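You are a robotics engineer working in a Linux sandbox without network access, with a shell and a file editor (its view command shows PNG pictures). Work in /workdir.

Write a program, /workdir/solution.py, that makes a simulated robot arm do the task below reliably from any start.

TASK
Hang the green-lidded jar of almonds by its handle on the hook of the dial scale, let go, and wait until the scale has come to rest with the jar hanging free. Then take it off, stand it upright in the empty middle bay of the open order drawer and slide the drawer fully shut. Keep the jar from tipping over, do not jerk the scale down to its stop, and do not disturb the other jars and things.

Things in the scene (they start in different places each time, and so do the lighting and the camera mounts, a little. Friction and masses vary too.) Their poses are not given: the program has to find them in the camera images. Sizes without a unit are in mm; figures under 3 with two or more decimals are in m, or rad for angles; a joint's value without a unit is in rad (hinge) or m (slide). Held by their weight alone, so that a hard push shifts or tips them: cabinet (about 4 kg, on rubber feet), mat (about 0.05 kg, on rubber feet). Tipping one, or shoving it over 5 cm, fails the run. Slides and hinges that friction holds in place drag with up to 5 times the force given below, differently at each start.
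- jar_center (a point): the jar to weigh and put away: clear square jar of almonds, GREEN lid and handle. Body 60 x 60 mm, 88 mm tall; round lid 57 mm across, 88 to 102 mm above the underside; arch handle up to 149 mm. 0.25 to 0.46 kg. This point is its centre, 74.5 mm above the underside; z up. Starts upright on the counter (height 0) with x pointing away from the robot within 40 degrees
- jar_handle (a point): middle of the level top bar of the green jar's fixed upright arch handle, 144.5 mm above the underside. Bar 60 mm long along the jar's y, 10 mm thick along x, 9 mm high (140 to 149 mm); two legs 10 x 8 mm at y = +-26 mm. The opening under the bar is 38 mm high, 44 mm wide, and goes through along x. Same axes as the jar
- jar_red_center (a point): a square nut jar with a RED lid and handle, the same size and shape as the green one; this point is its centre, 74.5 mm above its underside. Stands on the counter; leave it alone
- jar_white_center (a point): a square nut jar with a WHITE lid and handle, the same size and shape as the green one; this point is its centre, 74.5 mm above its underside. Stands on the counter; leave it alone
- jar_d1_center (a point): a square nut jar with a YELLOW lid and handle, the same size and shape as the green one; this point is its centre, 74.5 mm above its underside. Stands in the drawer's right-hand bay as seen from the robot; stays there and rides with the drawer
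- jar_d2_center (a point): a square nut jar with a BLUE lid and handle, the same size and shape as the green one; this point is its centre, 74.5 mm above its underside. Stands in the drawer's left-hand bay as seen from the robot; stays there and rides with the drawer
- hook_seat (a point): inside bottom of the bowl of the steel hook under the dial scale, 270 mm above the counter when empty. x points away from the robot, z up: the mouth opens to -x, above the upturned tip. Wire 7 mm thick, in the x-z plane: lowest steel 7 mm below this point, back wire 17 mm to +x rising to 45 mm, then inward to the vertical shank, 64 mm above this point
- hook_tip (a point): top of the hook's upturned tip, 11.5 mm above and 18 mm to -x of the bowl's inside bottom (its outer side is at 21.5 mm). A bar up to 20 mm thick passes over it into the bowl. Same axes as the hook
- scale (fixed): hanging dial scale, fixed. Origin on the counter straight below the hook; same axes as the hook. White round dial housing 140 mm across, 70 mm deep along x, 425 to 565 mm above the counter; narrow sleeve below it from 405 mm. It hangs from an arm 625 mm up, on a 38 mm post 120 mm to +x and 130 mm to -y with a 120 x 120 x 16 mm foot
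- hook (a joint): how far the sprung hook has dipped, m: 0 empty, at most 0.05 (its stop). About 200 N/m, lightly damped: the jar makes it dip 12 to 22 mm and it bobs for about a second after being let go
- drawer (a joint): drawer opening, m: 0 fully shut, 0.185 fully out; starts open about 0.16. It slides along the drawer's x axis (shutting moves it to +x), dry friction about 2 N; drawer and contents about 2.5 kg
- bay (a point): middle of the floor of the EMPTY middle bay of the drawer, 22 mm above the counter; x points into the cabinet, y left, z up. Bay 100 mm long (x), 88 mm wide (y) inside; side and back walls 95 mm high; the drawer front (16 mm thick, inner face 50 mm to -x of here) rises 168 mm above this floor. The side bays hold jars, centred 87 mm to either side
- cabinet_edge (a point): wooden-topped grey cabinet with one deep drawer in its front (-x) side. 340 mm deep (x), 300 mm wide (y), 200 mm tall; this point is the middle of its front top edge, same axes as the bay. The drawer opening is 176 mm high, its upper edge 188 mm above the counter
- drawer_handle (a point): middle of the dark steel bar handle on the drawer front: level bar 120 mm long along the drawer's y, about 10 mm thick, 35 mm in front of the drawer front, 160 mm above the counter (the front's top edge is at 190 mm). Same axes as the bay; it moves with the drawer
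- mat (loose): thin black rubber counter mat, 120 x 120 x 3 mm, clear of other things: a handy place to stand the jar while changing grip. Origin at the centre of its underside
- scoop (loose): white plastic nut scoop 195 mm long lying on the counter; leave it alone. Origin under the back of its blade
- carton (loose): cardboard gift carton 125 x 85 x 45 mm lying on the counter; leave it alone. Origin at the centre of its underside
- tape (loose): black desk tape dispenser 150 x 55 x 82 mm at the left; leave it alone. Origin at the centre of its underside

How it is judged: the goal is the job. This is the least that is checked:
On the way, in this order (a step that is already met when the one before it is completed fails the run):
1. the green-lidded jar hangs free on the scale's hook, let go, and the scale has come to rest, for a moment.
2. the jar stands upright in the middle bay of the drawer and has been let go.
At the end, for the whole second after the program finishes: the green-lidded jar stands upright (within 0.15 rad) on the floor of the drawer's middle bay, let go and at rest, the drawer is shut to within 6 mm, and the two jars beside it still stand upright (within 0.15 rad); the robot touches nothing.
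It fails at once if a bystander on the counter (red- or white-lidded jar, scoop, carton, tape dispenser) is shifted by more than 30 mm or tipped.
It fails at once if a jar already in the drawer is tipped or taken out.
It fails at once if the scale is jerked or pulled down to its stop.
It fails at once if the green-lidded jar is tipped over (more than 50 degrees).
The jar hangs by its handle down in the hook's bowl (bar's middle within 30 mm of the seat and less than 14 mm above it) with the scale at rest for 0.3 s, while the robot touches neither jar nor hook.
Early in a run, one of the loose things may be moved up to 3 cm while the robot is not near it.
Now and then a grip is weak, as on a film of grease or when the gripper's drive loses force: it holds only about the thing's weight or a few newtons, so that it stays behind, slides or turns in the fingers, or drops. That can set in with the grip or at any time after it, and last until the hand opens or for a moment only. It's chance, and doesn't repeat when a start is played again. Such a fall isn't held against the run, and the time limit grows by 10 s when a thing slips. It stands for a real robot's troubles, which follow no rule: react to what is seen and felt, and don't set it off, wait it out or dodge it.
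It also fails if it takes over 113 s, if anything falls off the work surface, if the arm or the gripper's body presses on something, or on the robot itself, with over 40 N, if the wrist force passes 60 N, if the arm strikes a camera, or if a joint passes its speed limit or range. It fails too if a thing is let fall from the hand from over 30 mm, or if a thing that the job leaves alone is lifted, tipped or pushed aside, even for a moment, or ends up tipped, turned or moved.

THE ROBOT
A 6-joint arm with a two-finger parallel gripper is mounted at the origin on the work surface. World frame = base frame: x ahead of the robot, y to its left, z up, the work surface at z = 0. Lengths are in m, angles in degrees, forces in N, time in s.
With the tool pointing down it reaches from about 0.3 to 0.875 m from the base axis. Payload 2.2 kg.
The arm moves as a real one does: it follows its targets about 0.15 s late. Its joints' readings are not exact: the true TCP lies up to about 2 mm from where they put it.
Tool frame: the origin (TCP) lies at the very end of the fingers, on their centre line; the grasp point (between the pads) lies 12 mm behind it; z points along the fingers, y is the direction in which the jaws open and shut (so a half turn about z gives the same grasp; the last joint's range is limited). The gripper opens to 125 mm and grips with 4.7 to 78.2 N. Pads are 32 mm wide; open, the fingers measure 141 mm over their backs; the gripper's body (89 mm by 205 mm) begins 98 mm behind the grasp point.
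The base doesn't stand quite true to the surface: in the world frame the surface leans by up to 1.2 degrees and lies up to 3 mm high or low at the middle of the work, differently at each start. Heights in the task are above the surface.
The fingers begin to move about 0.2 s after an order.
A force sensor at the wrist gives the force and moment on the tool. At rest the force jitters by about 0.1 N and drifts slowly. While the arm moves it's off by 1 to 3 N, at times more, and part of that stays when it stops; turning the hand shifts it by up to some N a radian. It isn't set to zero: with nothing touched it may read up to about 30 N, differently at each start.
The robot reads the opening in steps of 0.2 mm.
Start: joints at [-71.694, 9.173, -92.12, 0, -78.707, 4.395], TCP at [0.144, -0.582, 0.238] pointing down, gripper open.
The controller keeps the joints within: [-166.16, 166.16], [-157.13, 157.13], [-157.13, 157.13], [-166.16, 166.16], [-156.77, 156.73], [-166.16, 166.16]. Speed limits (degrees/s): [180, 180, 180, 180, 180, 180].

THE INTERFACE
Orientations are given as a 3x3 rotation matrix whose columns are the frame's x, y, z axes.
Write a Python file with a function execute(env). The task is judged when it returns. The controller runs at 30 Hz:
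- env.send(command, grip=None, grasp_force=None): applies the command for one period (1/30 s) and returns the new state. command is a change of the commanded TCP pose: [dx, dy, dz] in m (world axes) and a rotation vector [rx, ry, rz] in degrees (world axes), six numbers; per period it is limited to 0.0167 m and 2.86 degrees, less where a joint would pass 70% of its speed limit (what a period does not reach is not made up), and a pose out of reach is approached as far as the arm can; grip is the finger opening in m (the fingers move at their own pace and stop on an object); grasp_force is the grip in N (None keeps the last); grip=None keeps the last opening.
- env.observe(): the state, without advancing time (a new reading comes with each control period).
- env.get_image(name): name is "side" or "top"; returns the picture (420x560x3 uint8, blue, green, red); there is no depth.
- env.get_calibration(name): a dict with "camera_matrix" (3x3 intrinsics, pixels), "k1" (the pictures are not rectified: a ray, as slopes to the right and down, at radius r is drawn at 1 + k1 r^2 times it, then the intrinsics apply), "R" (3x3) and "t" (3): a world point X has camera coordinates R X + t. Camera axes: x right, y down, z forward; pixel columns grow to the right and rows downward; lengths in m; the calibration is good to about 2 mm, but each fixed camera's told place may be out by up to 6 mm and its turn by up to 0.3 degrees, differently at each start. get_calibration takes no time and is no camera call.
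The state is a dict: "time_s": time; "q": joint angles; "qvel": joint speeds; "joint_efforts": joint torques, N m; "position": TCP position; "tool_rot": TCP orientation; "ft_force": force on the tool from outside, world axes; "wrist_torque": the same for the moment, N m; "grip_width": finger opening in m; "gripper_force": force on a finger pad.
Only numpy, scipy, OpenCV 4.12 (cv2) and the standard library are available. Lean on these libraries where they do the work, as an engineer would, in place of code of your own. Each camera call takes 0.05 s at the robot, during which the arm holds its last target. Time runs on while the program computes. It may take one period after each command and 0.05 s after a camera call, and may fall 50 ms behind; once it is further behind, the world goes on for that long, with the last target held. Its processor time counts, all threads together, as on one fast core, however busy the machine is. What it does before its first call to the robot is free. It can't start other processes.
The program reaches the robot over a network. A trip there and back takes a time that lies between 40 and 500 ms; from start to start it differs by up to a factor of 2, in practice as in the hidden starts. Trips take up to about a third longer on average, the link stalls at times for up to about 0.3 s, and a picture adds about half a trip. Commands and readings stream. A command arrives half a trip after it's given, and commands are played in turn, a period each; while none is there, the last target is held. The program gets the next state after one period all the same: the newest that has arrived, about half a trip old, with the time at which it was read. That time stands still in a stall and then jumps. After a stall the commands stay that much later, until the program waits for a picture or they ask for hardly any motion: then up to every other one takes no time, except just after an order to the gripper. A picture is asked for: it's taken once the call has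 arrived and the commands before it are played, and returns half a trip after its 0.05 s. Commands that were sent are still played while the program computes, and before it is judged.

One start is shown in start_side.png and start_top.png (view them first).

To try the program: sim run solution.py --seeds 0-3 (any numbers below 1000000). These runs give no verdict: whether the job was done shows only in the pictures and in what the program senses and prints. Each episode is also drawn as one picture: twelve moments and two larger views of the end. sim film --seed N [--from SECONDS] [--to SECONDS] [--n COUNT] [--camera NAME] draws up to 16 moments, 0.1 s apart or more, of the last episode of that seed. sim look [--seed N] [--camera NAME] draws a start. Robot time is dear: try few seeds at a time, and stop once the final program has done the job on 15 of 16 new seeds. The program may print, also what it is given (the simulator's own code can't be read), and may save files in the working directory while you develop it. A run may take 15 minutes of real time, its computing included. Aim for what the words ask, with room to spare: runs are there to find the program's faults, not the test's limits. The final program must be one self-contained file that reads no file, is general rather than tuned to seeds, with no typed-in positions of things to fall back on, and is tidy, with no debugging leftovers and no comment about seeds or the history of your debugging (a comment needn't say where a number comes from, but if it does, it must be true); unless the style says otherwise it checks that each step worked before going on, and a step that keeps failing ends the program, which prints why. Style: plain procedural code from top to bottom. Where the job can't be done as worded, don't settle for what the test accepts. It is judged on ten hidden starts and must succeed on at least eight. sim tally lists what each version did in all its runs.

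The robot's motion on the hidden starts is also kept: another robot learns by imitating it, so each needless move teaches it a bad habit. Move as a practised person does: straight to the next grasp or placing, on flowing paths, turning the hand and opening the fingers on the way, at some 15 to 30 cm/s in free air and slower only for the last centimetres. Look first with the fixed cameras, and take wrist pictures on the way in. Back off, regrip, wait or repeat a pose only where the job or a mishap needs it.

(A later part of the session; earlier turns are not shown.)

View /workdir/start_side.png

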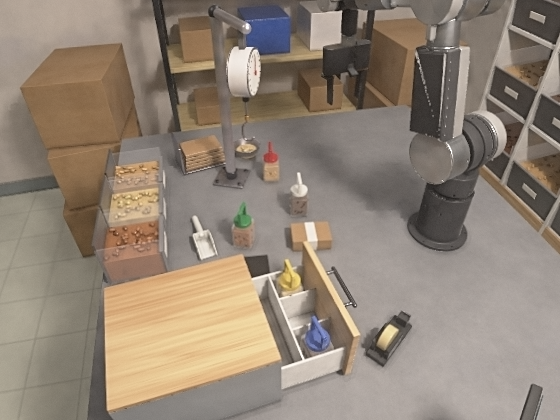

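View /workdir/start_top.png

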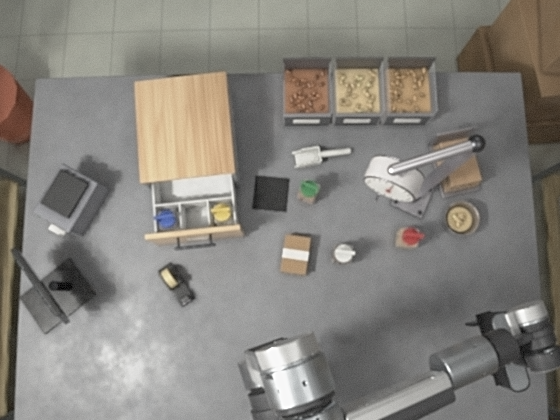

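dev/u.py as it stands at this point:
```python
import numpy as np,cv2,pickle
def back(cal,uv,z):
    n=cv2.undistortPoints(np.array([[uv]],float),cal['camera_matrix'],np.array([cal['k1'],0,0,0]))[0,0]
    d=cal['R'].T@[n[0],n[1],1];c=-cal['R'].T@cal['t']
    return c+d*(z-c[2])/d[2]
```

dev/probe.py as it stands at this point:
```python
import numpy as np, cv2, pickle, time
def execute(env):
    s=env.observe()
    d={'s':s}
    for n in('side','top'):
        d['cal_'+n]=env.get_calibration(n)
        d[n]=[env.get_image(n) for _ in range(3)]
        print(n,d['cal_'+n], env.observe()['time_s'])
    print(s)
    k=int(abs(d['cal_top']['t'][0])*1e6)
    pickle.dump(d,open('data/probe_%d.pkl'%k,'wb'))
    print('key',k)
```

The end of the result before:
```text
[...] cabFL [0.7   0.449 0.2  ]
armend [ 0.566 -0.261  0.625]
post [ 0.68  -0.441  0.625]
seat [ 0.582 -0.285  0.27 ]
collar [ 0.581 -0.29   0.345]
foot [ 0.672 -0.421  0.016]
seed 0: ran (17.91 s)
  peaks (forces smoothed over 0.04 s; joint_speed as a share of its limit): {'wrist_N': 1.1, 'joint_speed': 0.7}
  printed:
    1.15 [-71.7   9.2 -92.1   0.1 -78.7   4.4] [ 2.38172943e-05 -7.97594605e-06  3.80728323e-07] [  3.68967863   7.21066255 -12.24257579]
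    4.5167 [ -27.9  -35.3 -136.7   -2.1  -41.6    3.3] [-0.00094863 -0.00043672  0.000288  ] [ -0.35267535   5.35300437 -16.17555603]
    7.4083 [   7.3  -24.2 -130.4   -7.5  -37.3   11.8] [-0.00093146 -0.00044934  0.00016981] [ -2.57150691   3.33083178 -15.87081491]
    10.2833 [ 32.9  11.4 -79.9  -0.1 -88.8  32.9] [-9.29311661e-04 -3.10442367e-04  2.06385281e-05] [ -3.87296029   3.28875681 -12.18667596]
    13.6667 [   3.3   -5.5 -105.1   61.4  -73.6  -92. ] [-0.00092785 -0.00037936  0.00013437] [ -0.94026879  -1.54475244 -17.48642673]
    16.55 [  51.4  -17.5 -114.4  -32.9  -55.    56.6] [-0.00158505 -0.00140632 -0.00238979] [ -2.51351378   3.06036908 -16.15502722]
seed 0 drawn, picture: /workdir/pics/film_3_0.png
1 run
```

```bash
cd /workdir; cat >> dev/u.py <<'E'
def proj(cal,X):
    c=np.atleast_2d(X)@cal['R'].T+cal['t'];n=c[:,:2]/c[:,2:];n=n*(1+cal['k1']*(n**2).sum(1,keepdims=True))
    K=cal['camera_matrix'];return n*K[0,0]+K[:2,2]
def crop(im,c,h,z):
    M=np.array([[z,0,z*(h-c[0])],[0,z,z*(h-c[1])]],float)
    return cv2.warpAffine(im,M,(2*h*z,2*h*z),flags=cv2.INTER_CUBIC),M
E
cat > dev/v1.py <<'E'
import sys;sys.path.insert(0,'dev')
from u import *
import itertools
cal,log,shots=pickle.load(open('data/move.pkl','rb'))
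for n in cal:
    T=[]
    for s,im in shots:
        p,R=s['position'],s['tool_rot']
        c=proj(cal[n],p-R[:,2]*.11)[0]
        h,z=(70,4) if n=='side' else (56,5)
        a,M=crop((255*(im[n]/255)**.7).astype('u1'),c,h,z)
        V=np.array(list(itertools.product([-.0445,.0445],[-.1025,.1025],[-.11])))
        w=s['grip_width']/2
        V=np.r_[V,list(itertools.product([-.016,.016],[-w,w],[0]))]
        for u in proj(cal[n],p+V@R.T): cv2.circle(a,tuple((M@[*u,1]).round().astype(int)),2,(0,0,255),-1)
        T.append(a)
    cv2.imwrite('dev/%s.png'%n,np.vstack([np.hstack(T[:3]),np.hstack(T[3:])]))
E
python3 dev/v1.py
```

View /workdir/dev/side.png

View /workdir/dev/top.png

View /workdir/pics/film_3_0.png

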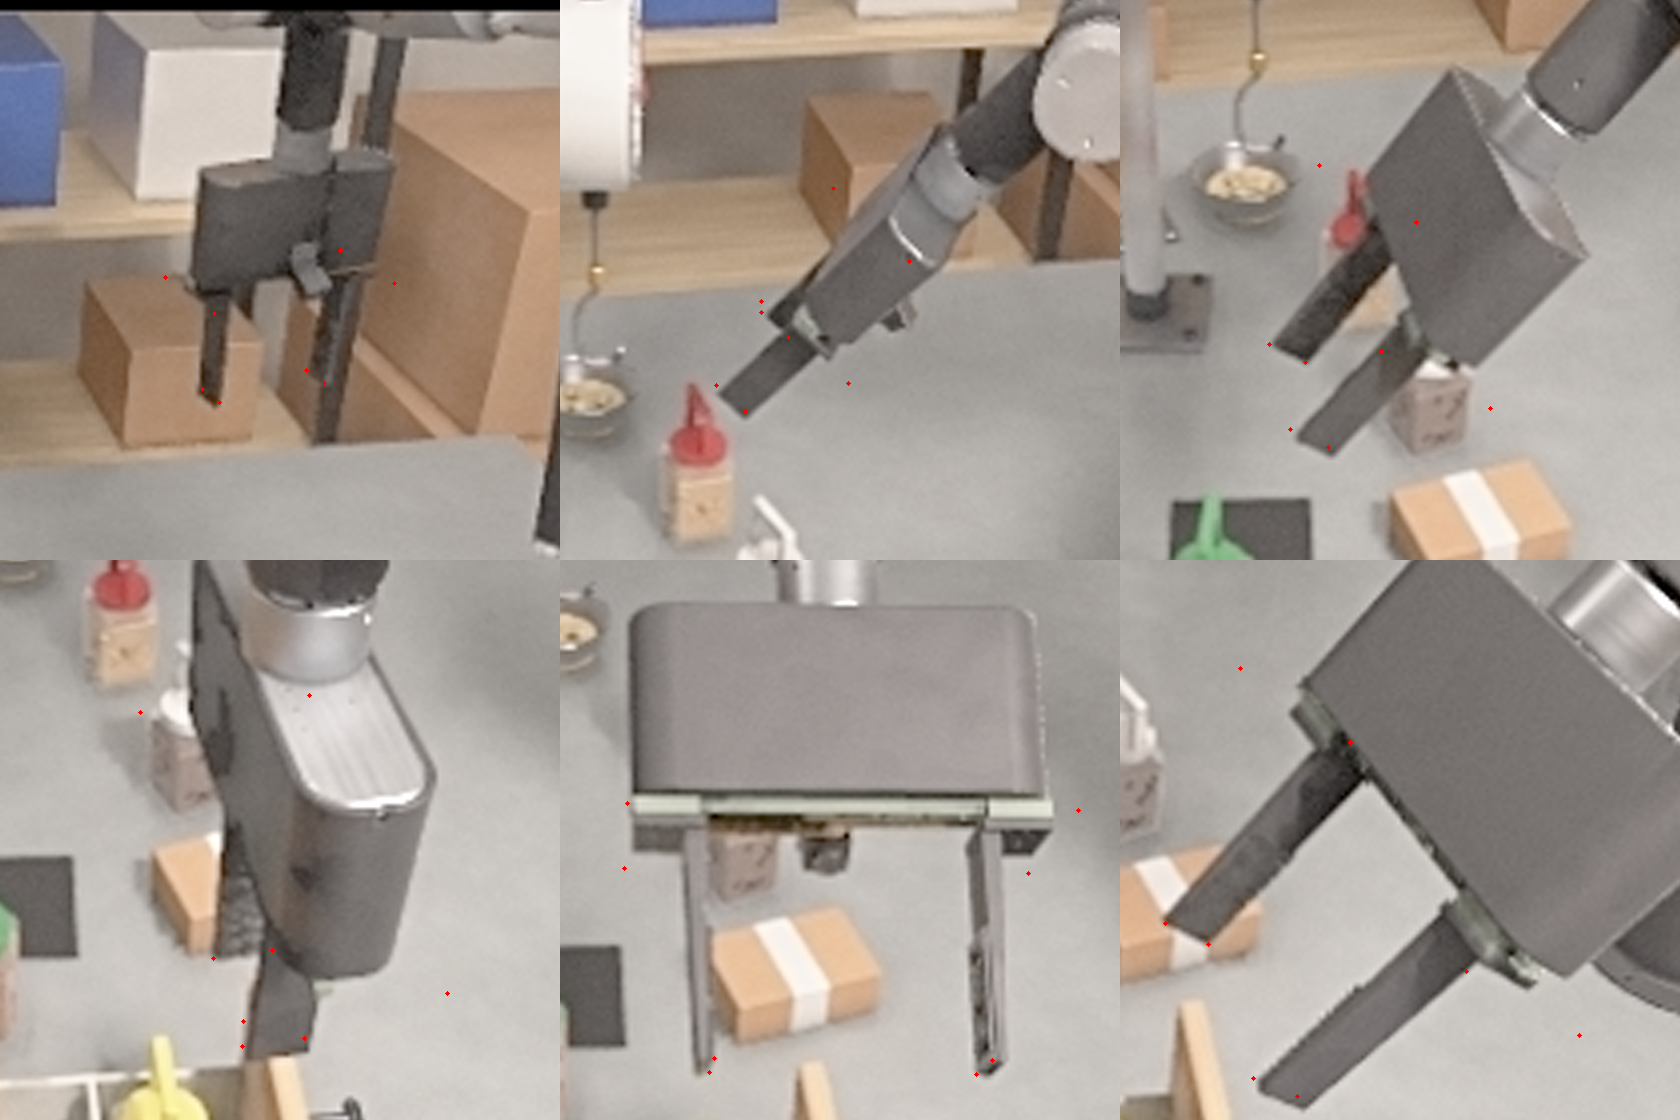

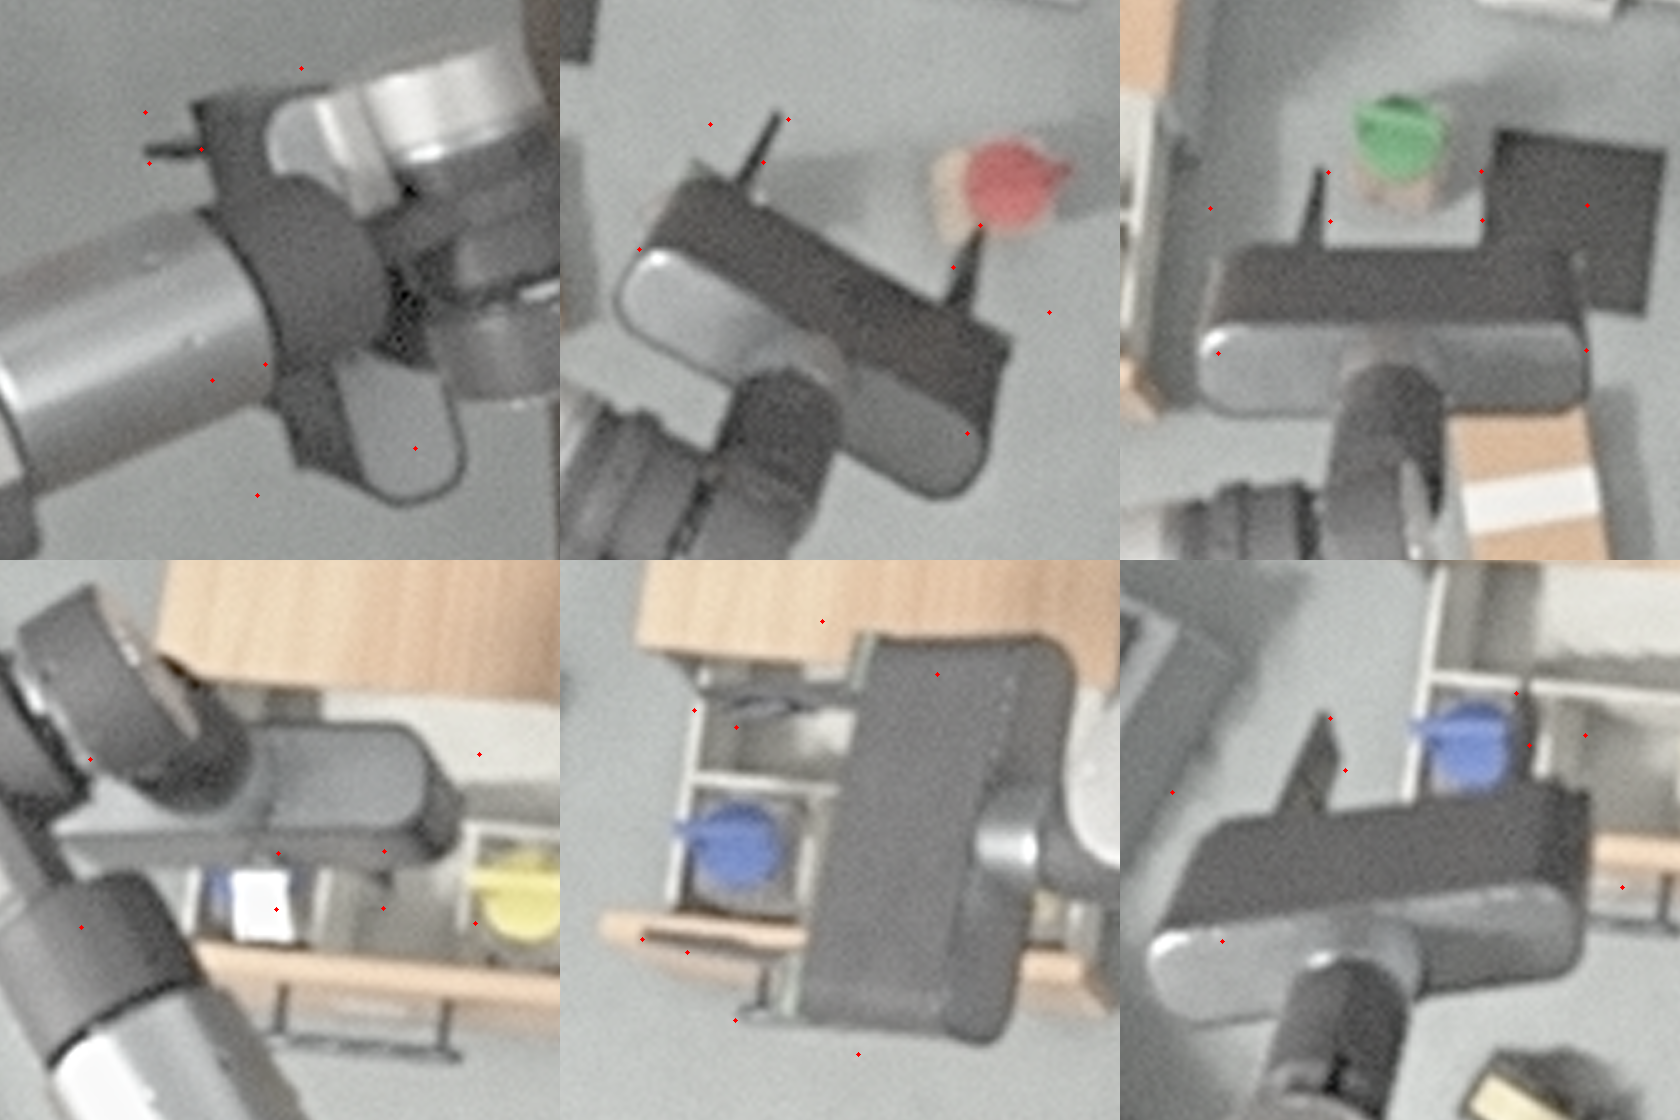

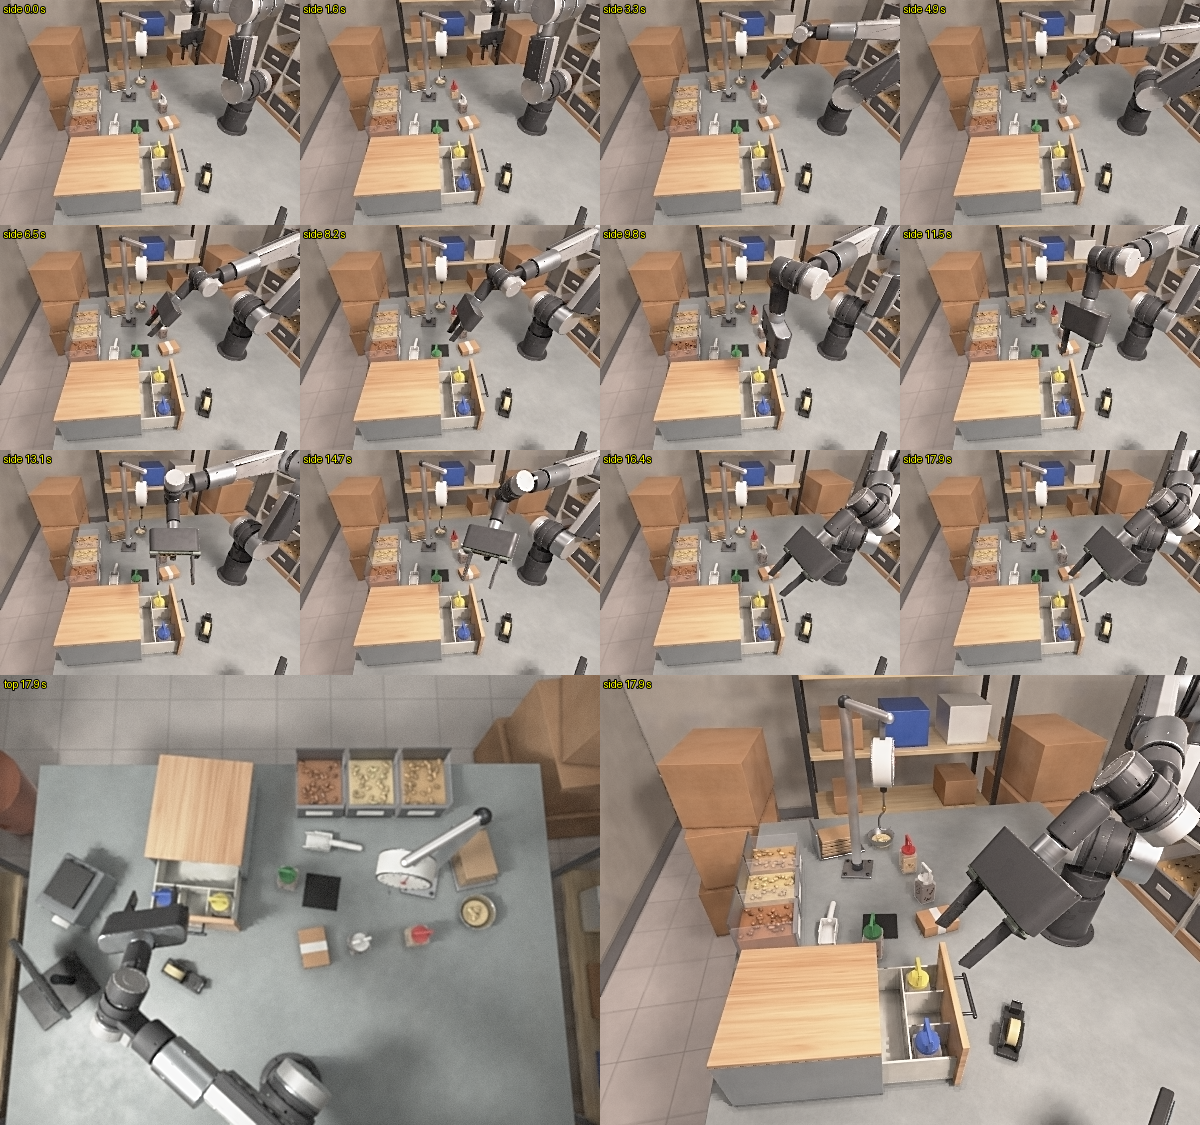

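```bash
cd /workdir; rm data/probe_*; cat > dev/probe.py <<'E'
import numpy as np, cv2, pickle, glob
def execute(env):
    cal={n:env.get_calibration(n) for n in('side','top')}
    im={n:env.get_image(n) for n in cal}
    s=env.observe()
    k=int(abs(cal['top']['t'][0])*1e6)
    pickle.dump((cal,im,s),open('data/start_%d.pkl'%k,'wb'))
    print('key',k,s['time_s'],s['position'])
E
sim run dev/probe.py --seeds 0-15 | grep -E "key|seed"
cat > dev/kin.py <<'E'
import pickle,numpy as np
from scipy.spatial.transform import Rotation as Ro
from scipy.optimize import least_squares
np.set_printoptions(precision=4,suppress=True,linewidth=150)
cal,log,shots=pickle.load(open('data/move.pkl','rb'))
Q=np.array([l[0]['q'] for l in log]);P=np.array([l[0]['position'] for l in log]);R=np.array([l[0]['tool_rot'] for l in log])
import itertools
def fk(Q,x,sg):
    ax='zyyzyz';r=np.tile(np.eye(3),(len(Q),1,1));p=np.zeros((len(Q),3))
    off=[[x[0],x[1],x[2]],[x[3],0,x[4]],[x[5],0,x[6]],[0,x[7],0],[x[9],0,0],[0,0,x[8]]]
    for i in range(6):
        r=r@Ro.from_euler(ax[i],sg[i]*Q[:,i],degrees=True).as_matrix();p=p+r@np.array(off[i],float)
    return p,r
best=[]
for sg in itertools.product([1,-1],repeat=6):
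    p,r=fk(Q,np.zeros(10),sg);d=r.transpose(0,2,1)@R;best.append((d.std(0).sum(),sg,d[0]))
best.sort(key=lambda b:b[0]);print(best[0]);sg=best[0][1]
r=least_squares(lambda x:(fk(Q,x,sg)[0]-P).ravel(),np.zeros(10));print(r.x,abs(r.fun).max())
for l in log[5:130:3]: print(round(l[0]['time_s'],3),l[1],l[0]['position'],l[0]['ft_force'].round(2))
E
python3 dev/kin.py
```

```text
seed 0: ran (1.77 s)
    key 26518 0.4083 [ 0.14518501 -0.58204741  0.23831304]
seed 1: ran (1.77 s)
    key 1275 0.4083 [ 0.14317489 -0.57672192  0.22917838]
seed 2: ran (1.84 s)
    key 40353 0.4667 [ 0.14341519 -0.57648057  0.22899881]
seed 3: ran (2.05 s)
    key 18837 0.6333 [ 0.14364647 -0.57707875  0.2328377 ]
seed 4: ran (1.82 s)
    key 17599 0.4583 [ 0.14341326 -0.57732044  0.23286942]
seed 5: ran (1.99 s)
    key 20050 0.6 [ 0.14355546 -0.57706202  0.23282326]
seed 6: ran (2.01 s)
    key 42291 0.6083 [ 0.1450574  -0.58207921  0.23832426]
seed 7: ran (1.85 s)
    key 22618 0.475 [ 0.14369546 -0.57717274  0.23282927]
seed 8: ran (2.06 s)
    key 54289 0.6583 [ 0.14346806 -0.57729776  0.23285252]
seed 9: ran (1.81 s)
    key 8109 0.4417 [ 0.14338766 -0.57731956  0.23286363]
seed 10: ran (1.8 s)
    key 47401 0.4333 [ 0.14345968 -0.57719584  0.23283301]
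seed 11: ran (2.07 s)
    key 4071 0.65 [ 0.14494012 -0.5813218   0.23449036]
seed 12: ran (1.77 s)
    key 29889 0.4167 [ 0.143343   -0.57651812  0.22908838]
seed 13: ran (1.83 s)
    key 11076 0.4667 [ 0.14346444 -0.57722541  0.23282889]
seed 14: ran (1.95 s)
    key 40143 0.55 [ 0.14342179 -0.57675991  0.22929032]
seed 15: ran (1.88 s)
    key 12288 0.5 [ 0.14363938 -0.57718247  0.23284796]
(np.float64(1.4666298840989971e-15), (1, 1, -1, 1, -1, 1), array([[-1.,  0.,  0.],
       [ 0., -1., -0.],
       [ 0., -0.,  1.]]))
[ 0.      0.0159  0.3396  0.      0.4041 -0.      0.5444 -0.0618  0.3934  0.    ] 6.106226635438361e-16
0.467 [ 0.1452 -0.582   0.2383] [ 0.1452 -0.582   0.2383] [  3.57   7.24 -12.12]
0.575 [ 0.1452 -0.582   0.2383] [ 0.1452 -0.5821  0.2384] [  3.61   7.26 -12.39]
0.675 [ 0.1452 -0.582   0.2383] [ 0.1452 -0.5821  0.2383] [  3.58   7.27 -12.08]
1.25 [ 0.1466 -0.5807  0.2384] [ 0.1452 -0.5821  0.2383] [  3.6    7.21 -12.31]
1.342 [ 0.1507 -0.5769  0.2385] [ 0.1452 -0.582   0.2383] [  3.79   7.17 -12.35]
1.45 [ 0.1573 -0.5708  0.2388] [ 0.1452 -0.5821  0.2391] [  3.25   6.61 -12.28]
1.542 [ 0.1661 -0.5627  0.2391] [ 0.147  -0.581   0.2399] [  3.17   7.14 -12.03]
1.65 [ 0.1769 -0.5527  0.2395] [ 0.1521 -0.5753  0.2394] [  3.32   7.52 -11.61]
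1.75 [ 0.1894 -0.5411  0.24  ] [ 0.1599 -0.568   0.2396] [  3.17   7.68 -12.69]
1.85 [ 0.2035 -0.5281  0.2406] [ 0.1697 -0.559   0.2402] [  3.68   6.81 -13.03]
1.95 [ 0.2188 -0.5139  0.2412] [ 0.1811 -0.5485  0.2409] [  4.28   6.93 -13.11]
2.05 [ 0.2353 -0.4987  0.2418] [ 0.1942 -0.5364  0.2417] [  4.12   7.33 -12.52]
2.15 [ 0.2525 -0.4828  0.2424] [ 0.2087 -0.5229  0.2425] [  1.66   7.91 -13.54]
2.25 [ 0.2703 -0.4663  0.2431] [ 0.2243 -0.5083  0.2434] [  2.89   7.04 -11.98]
2.35 [ 0.2885 -0.4495  0.2438] [ 0.241  -0.4928  0.2442] [  2.13   7.32 -13.82]
2.442 [ 0.3067 -0.4326  0.2445] [ 0.2568 -0.478   0.2449] [  1.77   8.31 -14.75]
2.55 [ 0.3249 -0.4158  0.2452] [ 0.2761 -0.46    0.2459] [  1.24   7.05 -13.74]
2.65 [ 0.3427 -0.3993  0.2459] [ 0.2942 -0.4432  0.2467] [  1.83   6.88 -13.6 ]
2.75 [ 0.3599 -0.3833  0.2466] [ 0.3123 -0.4263  0.2474] [  2.17   8.26 -15.82]
2.85 [ 0.3763 -0.3682  0.2472] [ 0.3297 -0.4101  0.2481] [  1.29   5.27 -13.45]
2.95 [ 0.3917 -0.354   0.2478] [ 0.3468 -0.3941  0.2486] [  1.45   6.68 -13.92]
3.05 [ 0.4058 -0.3409  0.2483] [ 0.3635 -0.3785  0.2493] [  0.17   5.29 -13.43]
3.142 [ 0.4183 -0.3293  0.2488] [ 0.3781 -0.3647  0.2498] [  0.47   6.59 -14.82]
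3.25 [ 0.4291 -0.3194  0.2492] [ 0.3943 -0.3496  0.2503] [  0.47   5.82 -14.74]
3.35 [ 0.4379 -0.3112  0.2495] [ 0.4077 -0.3369  0.2508] [ -0.25   4.62 -15.22]
3.45 [ 0.4445 -0.3051  0.2498] [ 0.4196 -0.3257  0.2512] [ -0.31   5.9  -14.63]
3.55 [ 0.4486 -0.3013  0.2499] [ 0.4297 -0.3161  0.2514] [  0.64   4.9  -16.72]
3.65 [ 0.45 -0.3   0.25] [ 0.4381 -0.309   0.2517] [ -0.45   5.63 -16.3 ]
3.75 [ 0.45 -0.3   0.25] [ 0.444  -0.304   0.2511] [  0.1    5.73 -16.28]
3.85 [ 0.45 -0.3   0.25] [ 0.4472 -0.3012  0.2504] [  0.37   5.54 -15.98]
3.95 [ 0.45 -0.3   0.25] [ 0.4484 -0.3006  0.2503] [ -0.26   5.55 -16.19]
4.05 [ 0.45 -0.3   0.25] [ 0.4488 -0.3008  0.2506] [ -0.3    5.29 -15.93]
4.625 [ 0.4511 -0.2978  0.25  ] [ 0.4491 -0.3004  0.2502] [ -0.37   5.2  -15.99]
4.717 [ 0.4542 -0.2916  0.25  ] [ 0.4491 -0.3004  0.2502] [ -0.41   5.26 -15.93]
4.825 [ 0.4591 -0.2818  0.25  ] [ 0.4497 -0.2993  0.2501] [ -0.51   4.8  -16.11]
4.917 [ 0.4656 -0.2688  0.25  ] [ 0.4514 -0.2957  0.2494] [ -0.35   4.81 -15.91]
5.025 [ 0.4734 -0.2531  0.25  ] [ 0.4559 -0.2879  0.25  ] [ -0.14   4.51 -16.31]
5.117 [ 0.4824 -0.2352  0.25  ] [ 0.461  -0.2779  0.2503] [ -1.7    4.76 -16.43]
5.225 [ 0.4923 -0.2155  0.25  ] [ 0.4685 -0.2627  0.2503] [  0.53   3.5  -15.93]
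5.325 [ 0.5028 -0.1944  0.25  ] [ 0.4763 -0.2471  0.2504] [ -1.17   4.41 -17.02]
5.425 [ 0.5138 -0.1724  0.25  ] [ 0.4852 -0.2291  0.2505] [ -1.37   5.01 -16.71]
5.525 [ 0.525 -0.15   0.25 ] [ 0.4948 -0.2091  0.2507] [ -1.01   4.12 -13.89]
```

```bash
cd /workdir; i=0; for k in 26518 1275 40353 18837 17599 20050 42291 22618 54289 8109 47401 4071 29889 11076 40143 12288; do mv data/start_$k.pkl data/s$i.pkl; i=$((i+1)); done
cat > dev/v2.py <<'E'
import sys;sys.path.insert(0,'dev')
from u import *
T=[];U=[]
for k in (0,1,3,4,7,8):
    cal,im,s=pickle.load(open('data/s%d.pkl'%k,'rb'))
    a,M=crop(im['side'],proj(cal['side'],[.61,-.3,.35])[0],100,5);T.append(a[:,250:750][:, 100:400])
    a,M=crop(im['top'],proj(cal['top'],[.62,-.32,.5])[0],70,4);U.append(a)
cv2.imwrite('dev/a.png',np.hstack(T));cv2.imwrite('dev/b.png',np.vstack([np.hstack(U[:3]),np.hstack(U[3:])]))
T=[]
for k in (0,1,3,4,5,7,8,10):
  cal,im,s=pickle.load(open('data/s%d.pkl'%k,'rb'))
  r=[]
  for n in im:
    f=cv2.GaussianBlur(im[n].astype('f4'),(0,0),1);g=f[...,1]-np.maximum(f[...,0],f[...,2]);v,u=np.unravel_index(cv2.blur(g,(7,7)).argmax(),g.shape)
    f=im[n].astype('f4');g=(2*f[...,1]-f[...,0]-f[...,2])/f.sum(2)
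    r+=[crop(im[n],(u,v),22,5)[0],crop(cv2.cvtColor(np.clip(g*300+80,0,255).astype('u1'),cv2.COLOR_GRAY2BGR),(u,v),22,5)[0]]
  T.append(np.vstack(r))
cv2.imwrite('dev/c.png',np.hstack(T))
E
python3 dev/v2.py
```

View /workdir/dev/a.png

View /workdir/dev/b.png

View /workdir/dev/c.png

```text
/workdir/dev/v2.py:15: RuntimeWarning: invalid value encountered in divide
  f=im[n].astype('f4');g=(2*f[...,1]-f[...,0]-f[...,2])/f.sum(2)
/workdir/dev/v2.py:16: RuntimeWarning: invalid value encountered in cast
  r+=[crop(im[n],(u,v),22,5)[0],crop(cv2.cvtColor(np.clip(g*300+80,0,255).astype('u1'),cv2.COLOR_GRAY2BGR),(u,v),22,5)[0]]
```

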